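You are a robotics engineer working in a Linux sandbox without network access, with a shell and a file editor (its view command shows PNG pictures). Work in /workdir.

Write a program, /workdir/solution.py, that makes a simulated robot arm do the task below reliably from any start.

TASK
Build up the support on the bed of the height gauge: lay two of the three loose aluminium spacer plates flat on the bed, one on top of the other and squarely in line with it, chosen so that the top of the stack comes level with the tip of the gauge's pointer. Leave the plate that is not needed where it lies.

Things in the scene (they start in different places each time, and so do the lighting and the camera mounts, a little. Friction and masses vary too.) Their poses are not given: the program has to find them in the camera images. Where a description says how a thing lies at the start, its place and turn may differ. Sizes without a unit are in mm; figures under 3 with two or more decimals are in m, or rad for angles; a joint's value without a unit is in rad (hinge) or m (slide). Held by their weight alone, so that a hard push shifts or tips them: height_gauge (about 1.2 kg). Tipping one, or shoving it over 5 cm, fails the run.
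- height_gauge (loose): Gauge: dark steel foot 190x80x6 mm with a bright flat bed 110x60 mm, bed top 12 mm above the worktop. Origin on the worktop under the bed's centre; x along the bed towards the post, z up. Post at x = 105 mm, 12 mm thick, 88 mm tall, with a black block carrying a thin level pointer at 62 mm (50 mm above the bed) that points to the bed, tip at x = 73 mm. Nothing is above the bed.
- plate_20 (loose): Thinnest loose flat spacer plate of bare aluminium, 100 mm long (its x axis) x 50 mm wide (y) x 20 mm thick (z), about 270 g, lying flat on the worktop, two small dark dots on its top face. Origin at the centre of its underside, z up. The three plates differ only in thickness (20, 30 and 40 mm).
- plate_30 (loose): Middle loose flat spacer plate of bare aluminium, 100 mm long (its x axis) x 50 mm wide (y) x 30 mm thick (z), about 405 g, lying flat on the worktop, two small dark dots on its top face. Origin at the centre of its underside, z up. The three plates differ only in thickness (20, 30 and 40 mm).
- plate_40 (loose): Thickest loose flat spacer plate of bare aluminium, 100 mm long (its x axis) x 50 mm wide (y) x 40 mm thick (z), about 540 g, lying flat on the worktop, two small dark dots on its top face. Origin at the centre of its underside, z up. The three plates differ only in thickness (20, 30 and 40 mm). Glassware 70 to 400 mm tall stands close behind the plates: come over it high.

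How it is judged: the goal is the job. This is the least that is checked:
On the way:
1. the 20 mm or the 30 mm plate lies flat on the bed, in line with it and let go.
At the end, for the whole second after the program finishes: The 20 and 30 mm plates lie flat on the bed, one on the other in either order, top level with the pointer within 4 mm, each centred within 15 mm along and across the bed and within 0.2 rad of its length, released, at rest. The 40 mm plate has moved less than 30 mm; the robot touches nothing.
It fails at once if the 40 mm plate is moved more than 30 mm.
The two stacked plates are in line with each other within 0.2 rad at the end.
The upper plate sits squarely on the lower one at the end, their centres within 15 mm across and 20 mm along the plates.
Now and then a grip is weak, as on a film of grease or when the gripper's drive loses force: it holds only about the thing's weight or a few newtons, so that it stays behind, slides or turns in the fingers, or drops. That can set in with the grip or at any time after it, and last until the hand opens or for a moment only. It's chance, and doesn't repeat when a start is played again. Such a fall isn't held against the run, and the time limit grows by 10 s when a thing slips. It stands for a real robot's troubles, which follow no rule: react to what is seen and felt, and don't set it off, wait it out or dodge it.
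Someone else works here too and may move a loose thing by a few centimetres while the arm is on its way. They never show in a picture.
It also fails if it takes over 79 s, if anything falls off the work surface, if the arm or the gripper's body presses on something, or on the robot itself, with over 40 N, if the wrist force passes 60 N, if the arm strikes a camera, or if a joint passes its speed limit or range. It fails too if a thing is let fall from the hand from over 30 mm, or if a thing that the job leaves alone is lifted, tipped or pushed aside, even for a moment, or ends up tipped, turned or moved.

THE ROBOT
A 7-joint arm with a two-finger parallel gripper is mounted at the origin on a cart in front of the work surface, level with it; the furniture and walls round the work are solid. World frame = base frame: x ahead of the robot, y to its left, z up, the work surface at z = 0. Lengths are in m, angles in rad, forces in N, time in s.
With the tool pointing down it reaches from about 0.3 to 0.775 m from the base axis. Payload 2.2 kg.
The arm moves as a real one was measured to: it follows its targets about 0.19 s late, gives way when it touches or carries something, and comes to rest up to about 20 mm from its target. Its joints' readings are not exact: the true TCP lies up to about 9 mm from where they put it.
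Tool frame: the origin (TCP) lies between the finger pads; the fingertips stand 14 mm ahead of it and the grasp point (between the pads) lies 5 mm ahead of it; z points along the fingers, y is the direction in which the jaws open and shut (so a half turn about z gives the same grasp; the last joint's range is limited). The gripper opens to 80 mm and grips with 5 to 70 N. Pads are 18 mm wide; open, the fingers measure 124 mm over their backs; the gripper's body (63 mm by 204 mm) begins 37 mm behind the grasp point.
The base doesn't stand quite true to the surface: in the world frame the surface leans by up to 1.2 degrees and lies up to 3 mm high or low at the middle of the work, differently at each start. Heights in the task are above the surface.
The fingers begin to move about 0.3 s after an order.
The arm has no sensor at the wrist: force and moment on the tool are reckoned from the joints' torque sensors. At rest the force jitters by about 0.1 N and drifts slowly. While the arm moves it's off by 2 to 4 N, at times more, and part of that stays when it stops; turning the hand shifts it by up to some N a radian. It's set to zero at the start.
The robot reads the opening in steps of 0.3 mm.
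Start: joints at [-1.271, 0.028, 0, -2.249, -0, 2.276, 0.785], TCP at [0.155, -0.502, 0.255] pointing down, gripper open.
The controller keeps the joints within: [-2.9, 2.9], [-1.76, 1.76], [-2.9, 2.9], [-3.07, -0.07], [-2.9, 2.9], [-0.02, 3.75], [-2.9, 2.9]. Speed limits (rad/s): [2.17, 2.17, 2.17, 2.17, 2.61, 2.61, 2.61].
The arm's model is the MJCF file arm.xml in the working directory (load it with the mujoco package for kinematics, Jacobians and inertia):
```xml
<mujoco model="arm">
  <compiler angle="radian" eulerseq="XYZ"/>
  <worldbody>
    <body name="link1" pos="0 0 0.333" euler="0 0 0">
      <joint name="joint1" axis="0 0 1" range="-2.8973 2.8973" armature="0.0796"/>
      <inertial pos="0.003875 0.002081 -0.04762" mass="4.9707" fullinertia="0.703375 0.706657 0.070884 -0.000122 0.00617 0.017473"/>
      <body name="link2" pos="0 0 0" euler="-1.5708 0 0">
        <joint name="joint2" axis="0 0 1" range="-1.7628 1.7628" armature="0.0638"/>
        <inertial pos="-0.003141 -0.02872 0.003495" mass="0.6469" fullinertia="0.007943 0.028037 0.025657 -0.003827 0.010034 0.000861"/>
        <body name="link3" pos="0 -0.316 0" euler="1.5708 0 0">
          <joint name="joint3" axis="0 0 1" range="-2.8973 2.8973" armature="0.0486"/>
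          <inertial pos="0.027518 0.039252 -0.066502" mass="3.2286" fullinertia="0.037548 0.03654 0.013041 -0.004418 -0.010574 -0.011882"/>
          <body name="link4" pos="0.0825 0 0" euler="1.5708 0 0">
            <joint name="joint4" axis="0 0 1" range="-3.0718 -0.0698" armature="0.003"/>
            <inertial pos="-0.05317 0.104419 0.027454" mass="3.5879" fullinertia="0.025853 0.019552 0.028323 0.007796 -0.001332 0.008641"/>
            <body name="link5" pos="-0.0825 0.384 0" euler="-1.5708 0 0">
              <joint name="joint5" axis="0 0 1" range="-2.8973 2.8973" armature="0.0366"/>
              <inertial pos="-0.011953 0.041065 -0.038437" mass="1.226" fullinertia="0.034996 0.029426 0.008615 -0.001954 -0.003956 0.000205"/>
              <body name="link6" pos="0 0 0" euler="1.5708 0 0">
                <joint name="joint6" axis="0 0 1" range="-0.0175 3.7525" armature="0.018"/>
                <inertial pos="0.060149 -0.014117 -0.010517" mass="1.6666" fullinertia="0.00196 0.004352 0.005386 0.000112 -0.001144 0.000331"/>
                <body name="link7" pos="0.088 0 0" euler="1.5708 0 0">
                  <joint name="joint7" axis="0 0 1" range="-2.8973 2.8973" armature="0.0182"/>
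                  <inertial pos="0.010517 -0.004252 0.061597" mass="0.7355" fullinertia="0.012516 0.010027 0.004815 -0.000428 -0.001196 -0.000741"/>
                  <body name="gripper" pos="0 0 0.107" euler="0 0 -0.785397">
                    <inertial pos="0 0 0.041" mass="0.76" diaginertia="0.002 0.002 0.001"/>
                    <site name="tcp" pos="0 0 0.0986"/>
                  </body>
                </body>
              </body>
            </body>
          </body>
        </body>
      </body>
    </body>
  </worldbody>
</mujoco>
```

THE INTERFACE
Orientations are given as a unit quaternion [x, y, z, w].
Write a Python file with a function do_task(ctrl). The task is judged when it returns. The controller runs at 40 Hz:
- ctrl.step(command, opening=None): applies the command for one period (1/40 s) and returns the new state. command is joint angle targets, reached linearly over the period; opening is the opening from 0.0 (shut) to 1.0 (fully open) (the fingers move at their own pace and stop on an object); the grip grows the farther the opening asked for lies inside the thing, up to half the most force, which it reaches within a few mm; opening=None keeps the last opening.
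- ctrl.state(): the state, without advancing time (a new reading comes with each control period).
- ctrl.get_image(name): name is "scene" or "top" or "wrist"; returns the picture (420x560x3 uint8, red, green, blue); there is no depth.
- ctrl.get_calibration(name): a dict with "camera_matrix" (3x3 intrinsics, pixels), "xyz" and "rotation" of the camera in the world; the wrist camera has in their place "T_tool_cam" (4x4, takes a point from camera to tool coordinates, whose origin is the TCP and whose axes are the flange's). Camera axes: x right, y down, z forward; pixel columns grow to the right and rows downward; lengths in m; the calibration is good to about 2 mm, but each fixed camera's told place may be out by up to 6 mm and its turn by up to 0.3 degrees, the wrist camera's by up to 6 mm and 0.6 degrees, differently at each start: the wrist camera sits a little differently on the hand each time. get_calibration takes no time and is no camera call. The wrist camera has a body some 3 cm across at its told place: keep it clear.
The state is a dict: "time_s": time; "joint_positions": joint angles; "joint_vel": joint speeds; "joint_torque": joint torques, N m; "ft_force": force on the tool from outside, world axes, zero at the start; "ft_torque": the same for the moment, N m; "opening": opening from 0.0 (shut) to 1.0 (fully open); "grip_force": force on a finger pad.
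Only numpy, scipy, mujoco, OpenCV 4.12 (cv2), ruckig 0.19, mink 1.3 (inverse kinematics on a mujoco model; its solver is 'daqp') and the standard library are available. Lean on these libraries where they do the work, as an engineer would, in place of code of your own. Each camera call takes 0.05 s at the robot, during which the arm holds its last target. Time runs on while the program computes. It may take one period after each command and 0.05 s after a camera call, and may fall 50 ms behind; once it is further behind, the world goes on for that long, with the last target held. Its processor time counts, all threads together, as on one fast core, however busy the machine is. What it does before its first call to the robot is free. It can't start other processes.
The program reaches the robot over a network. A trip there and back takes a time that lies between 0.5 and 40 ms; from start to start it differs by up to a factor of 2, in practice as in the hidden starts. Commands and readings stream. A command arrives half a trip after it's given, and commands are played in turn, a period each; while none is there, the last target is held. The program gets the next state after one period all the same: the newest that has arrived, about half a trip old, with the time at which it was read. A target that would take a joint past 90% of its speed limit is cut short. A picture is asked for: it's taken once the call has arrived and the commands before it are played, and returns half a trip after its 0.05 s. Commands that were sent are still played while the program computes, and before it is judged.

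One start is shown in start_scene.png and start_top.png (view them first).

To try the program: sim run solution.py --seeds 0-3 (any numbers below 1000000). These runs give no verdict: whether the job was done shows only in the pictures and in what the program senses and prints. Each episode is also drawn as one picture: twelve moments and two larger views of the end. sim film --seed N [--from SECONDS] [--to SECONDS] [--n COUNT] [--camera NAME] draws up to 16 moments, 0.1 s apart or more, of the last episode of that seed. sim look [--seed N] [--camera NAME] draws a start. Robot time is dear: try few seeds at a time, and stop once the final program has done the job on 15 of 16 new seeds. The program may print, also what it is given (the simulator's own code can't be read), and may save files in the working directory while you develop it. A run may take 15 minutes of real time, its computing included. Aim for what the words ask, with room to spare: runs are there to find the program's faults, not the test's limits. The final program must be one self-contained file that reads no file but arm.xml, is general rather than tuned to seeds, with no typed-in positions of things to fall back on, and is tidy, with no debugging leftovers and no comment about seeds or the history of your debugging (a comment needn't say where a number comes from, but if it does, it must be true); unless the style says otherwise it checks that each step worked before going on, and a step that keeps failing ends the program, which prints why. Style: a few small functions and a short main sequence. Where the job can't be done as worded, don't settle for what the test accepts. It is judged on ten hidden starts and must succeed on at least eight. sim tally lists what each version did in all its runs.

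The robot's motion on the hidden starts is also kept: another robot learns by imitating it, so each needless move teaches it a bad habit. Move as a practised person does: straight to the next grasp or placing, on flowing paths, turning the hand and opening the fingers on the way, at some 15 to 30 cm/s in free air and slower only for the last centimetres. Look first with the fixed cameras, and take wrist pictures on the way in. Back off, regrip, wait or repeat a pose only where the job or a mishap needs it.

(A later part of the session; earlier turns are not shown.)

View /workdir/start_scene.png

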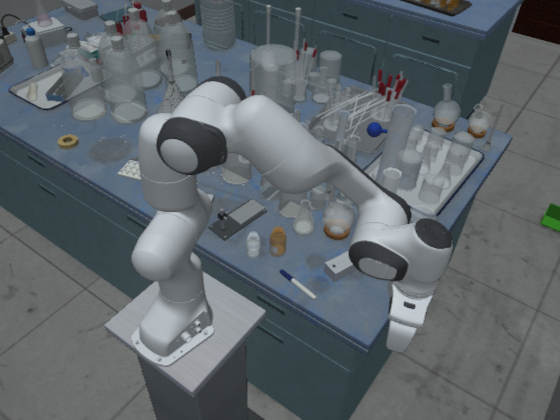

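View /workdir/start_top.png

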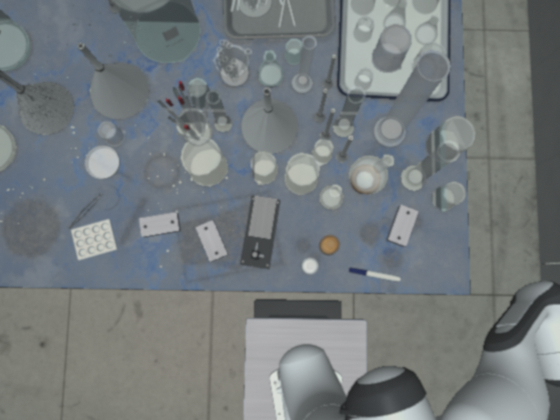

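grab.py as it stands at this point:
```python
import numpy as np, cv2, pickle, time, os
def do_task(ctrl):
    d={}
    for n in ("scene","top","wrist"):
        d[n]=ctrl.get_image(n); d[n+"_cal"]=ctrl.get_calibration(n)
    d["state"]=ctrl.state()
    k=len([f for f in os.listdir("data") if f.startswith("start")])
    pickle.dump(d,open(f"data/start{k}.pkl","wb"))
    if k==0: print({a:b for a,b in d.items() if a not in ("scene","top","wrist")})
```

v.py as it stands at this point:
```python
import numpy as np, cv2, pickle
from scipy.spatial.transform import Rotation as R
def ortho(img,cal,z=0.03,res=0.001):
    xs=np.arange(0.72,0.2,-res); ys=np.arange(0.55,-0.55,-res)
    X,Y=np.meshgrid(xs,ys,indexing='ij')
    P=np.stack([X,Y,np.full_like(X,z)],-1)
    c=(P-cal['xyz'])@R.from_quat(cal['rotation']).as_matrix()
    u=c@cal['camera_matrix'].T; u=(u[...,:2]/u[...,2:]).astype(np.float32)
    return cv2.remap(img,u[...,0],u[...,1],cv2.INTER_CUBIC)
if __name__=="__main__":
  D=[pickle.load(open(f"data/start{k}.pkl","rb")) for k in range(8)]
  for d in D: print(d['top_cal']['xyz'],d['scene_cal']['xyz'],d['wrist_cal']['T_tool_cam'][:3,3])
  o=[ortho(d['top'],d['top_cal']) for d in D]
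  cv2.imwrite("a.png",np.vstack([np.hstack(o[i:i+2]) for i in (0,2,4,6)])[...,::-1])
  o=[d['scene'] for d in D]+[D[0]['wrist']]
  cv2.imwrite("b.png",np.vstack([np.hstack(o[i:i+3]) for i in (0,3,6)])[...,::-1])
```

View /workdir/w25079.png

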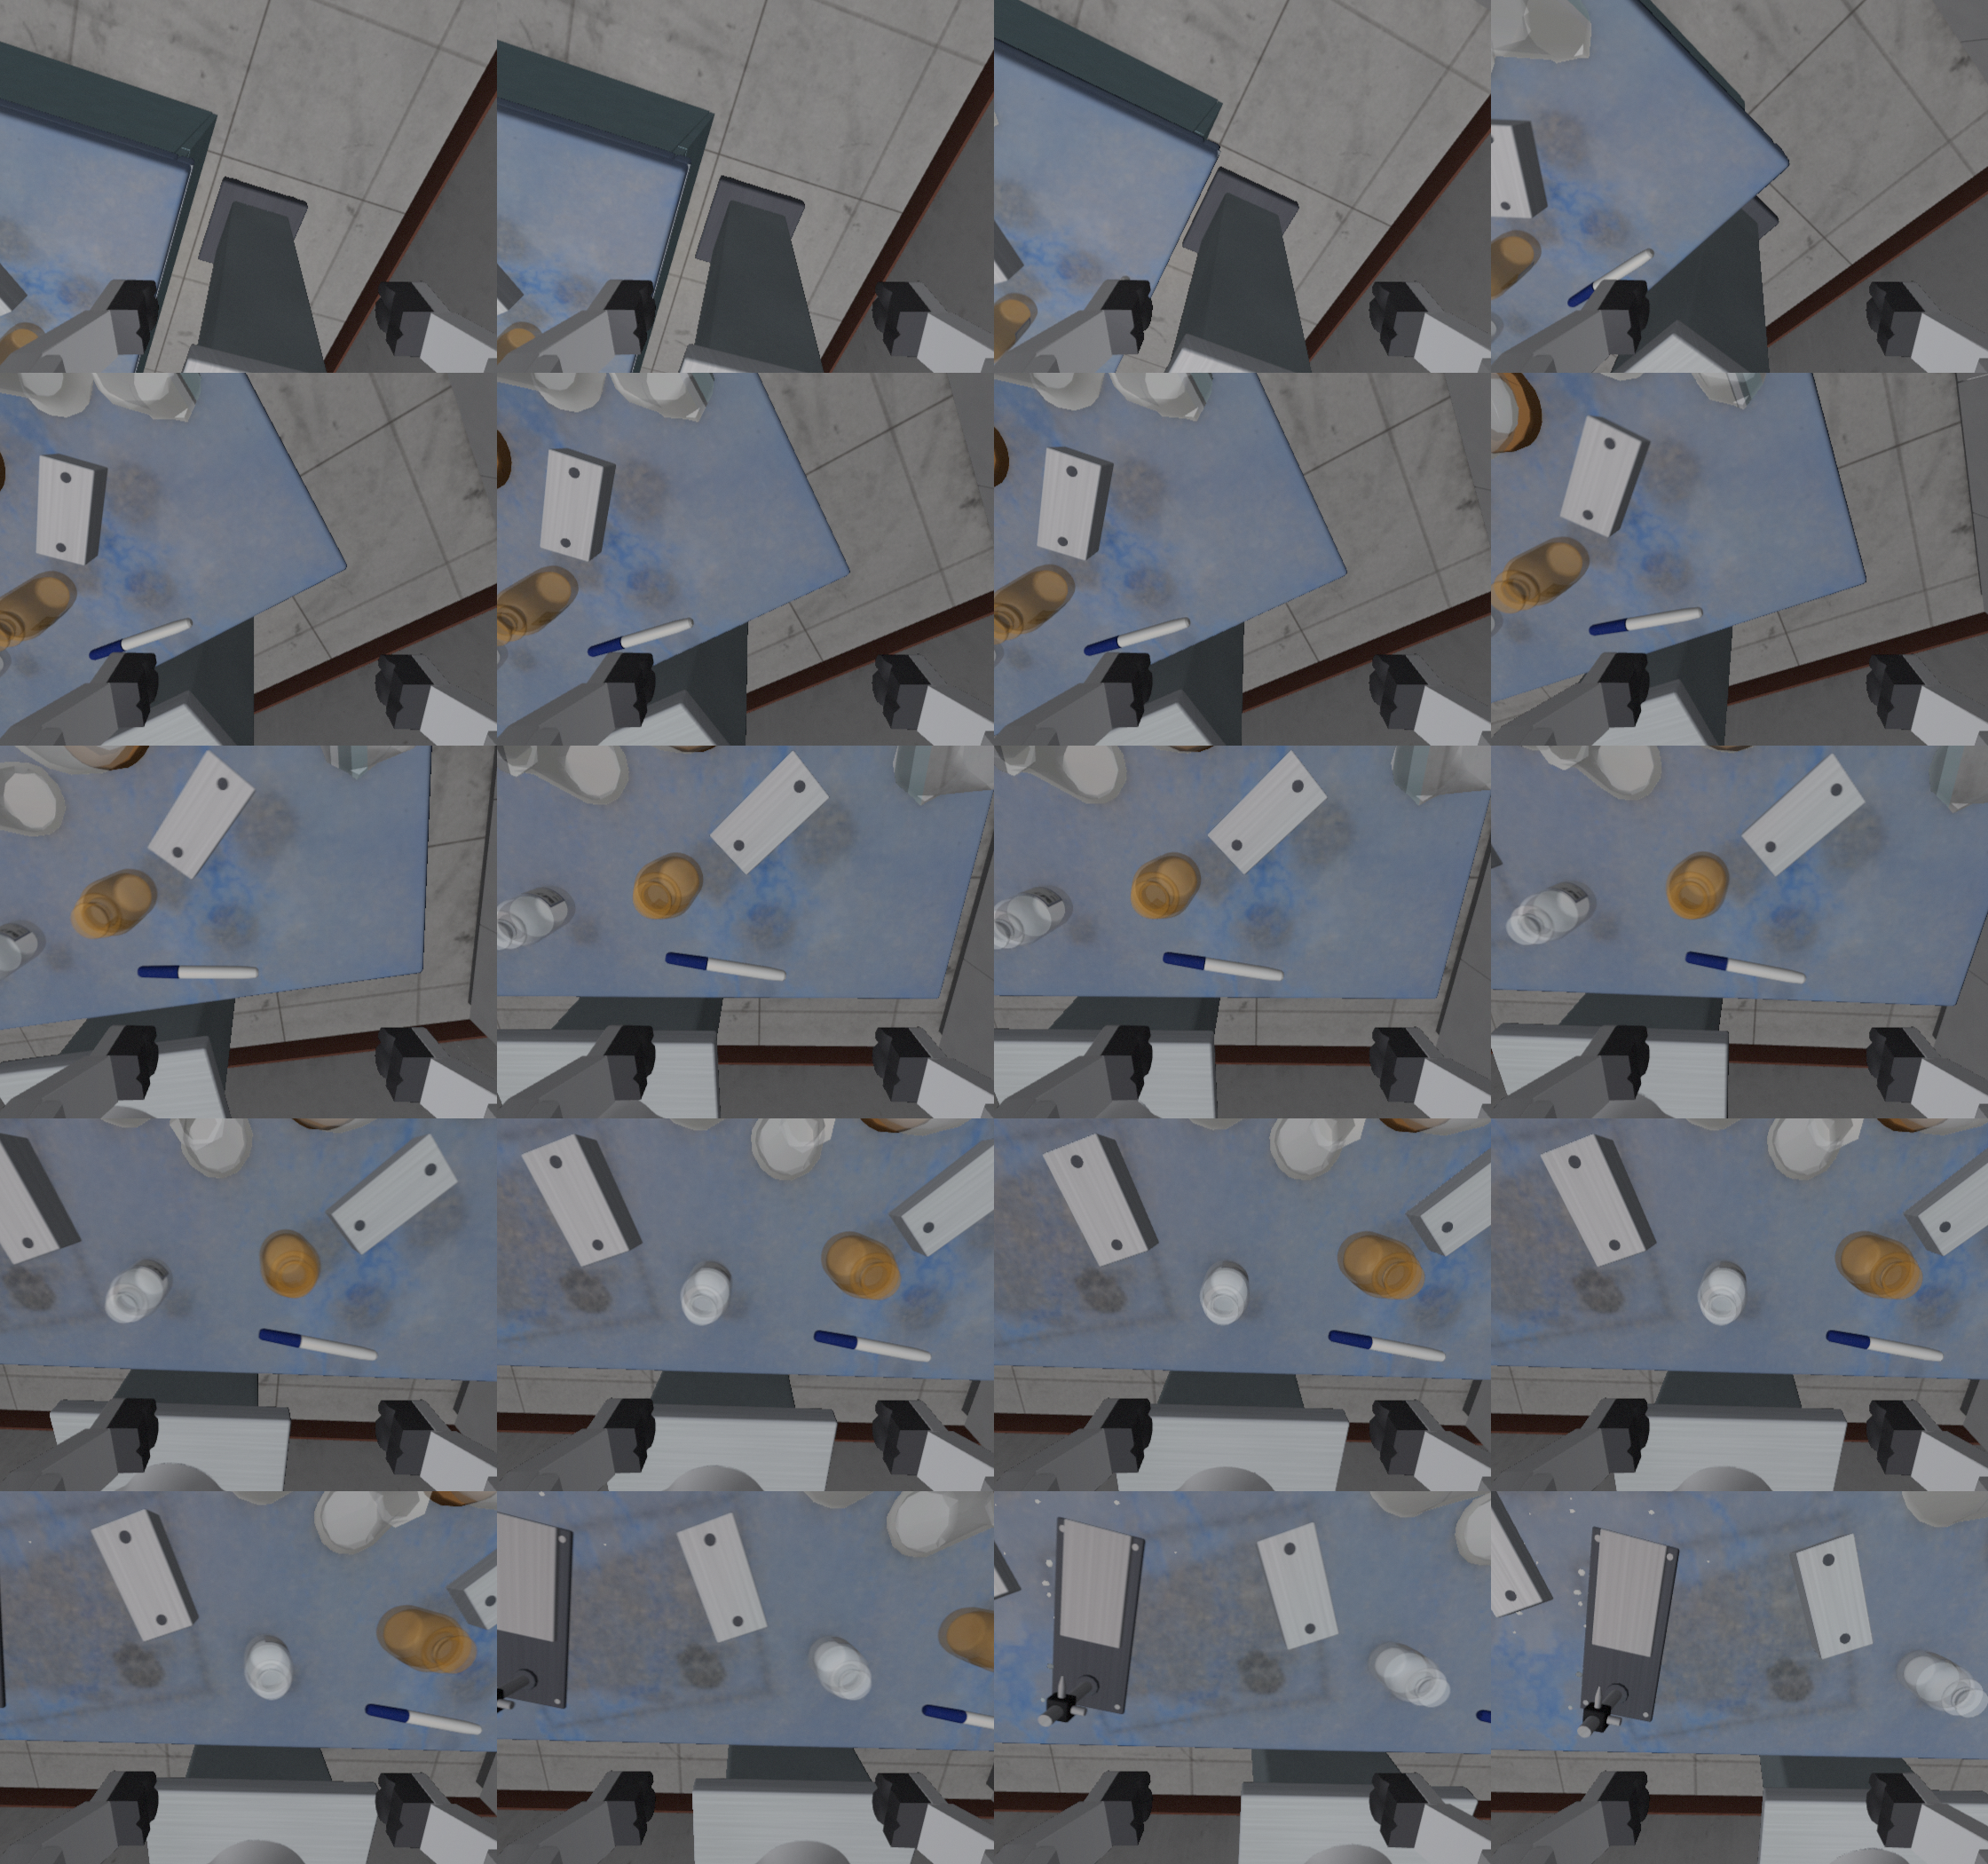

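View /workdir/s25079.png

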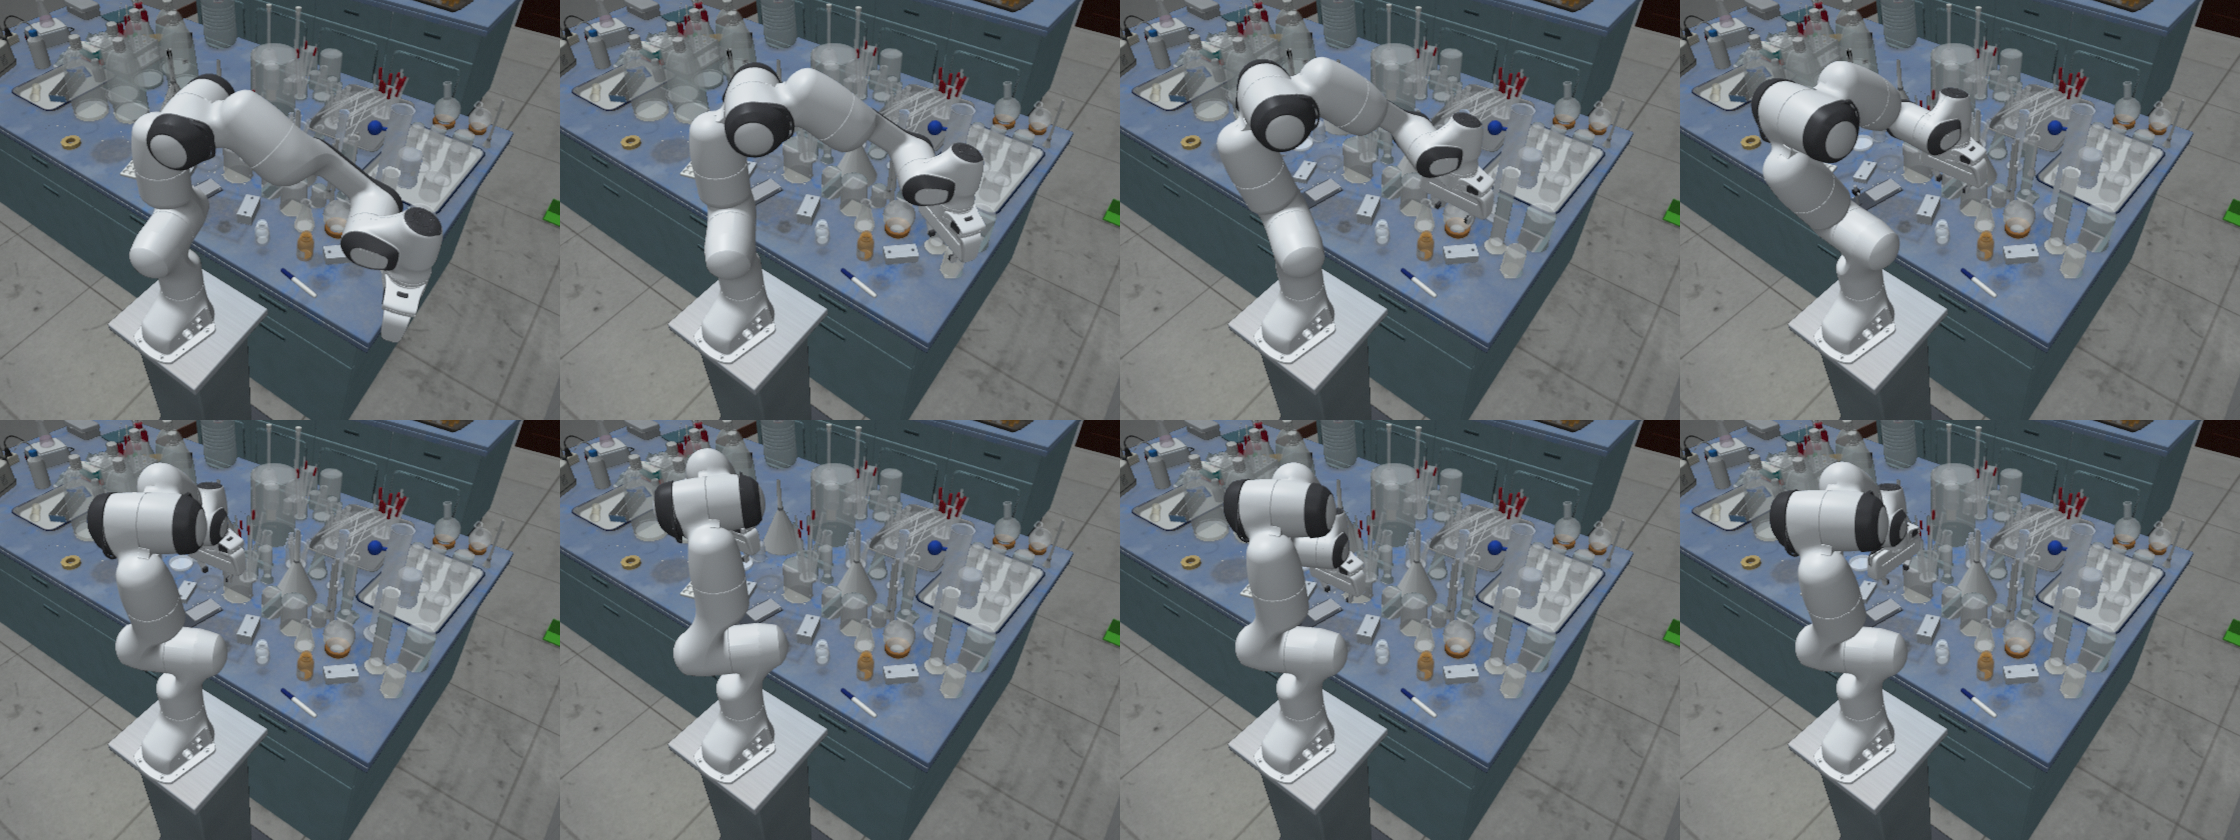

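```bash
cd /workdir; cat > v3.py <<'E'
import numpy as np, cv2, pickle
cal,log,pics=pickle.load(open(f"data/survey_25079.pkl","rb"))
w=[p[1] for p in pics if p[0]=="wrist"]
w=[w[i] for i in (20,22,24,26,29,32,35,37,38)]
cv2.imwrite(f"a.png",np.vstack([np.hstack(w[i:i+3]) for i in range(0,9,3)])[...,::-1])
w=[p[1] for p in pics if p[0]=="scene"]
cv2.imwrite("b.png",cv2.resize(w[5][90:310,150:440],None,fx=5,fy=5,interpolation=cv2.INTER_CUBIC)[...,::-1])
E
python v3.py
cat > grab.py <<'E'
import pickle
def do_task(ctrl):
    d={}
    for n in ("top","scene","wrist"):
        d[n]=ctrl.get_image(n); d[n+"_cal"]=ctrl.get_calibration(n)
    d["state"]=ctrl.state()
    k=int(d["top_cal"]["xyz"][0]*1e6); print(k)
    pickle.dump(d,open(f"data/start{k}.pkl","wb"))
E
sim run grab.py --seeds 8-23 | grep -v -e peaks -e printed | paste - -
python - <<'E'
from v import *
import glob
F=[f for f in sorted(glob.glob("data/start*")) if len(f)>16]
D=[pickle.load(open(f,"rb")) for f in F]
o=[cv2.resize(ortho(d['top'],d['top_cal'])[60:,:1000],None,fx=.66,fy=.66) for d in D]
o+=[o[0]*0]*2
cv2.imwrite("c.png",np.vstack([np.hstack(o[i:i+3]) for i in range(0,18,3)])[...,::-1])
E
```

View /workdir/a.png

View /workdir/b.png

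View /workdir/c.png

```text
seed 8: ran (1.46 s)	    254266
seed 9: ran (1.46 s)	    259733
seed 10: ran (1.46 s)	    277131
seed 11: ran (1.46 s)	    236497
seed 12: ran (1.46 s)	    233165
seed 13: ran (1.46 s)	    286257
seed 14: ran (1.46 s)	    233376
seed 15: ran (1.47 s)	    244920
seed 16: ran (1.46 s)	    246320
seed 17: ran (1.47 s)	    260701
seed 18: ran (1.46 s)	    217868
seed 19: ran (1.46 s)	    235524
seed 20: ran (1.46 s)	    259820
seed 21: ran (1.46 s)	    293940
seed 22: ran (1.47 s)	    283204
seed 23: ran (1.46 s)	    244417
16 run
```

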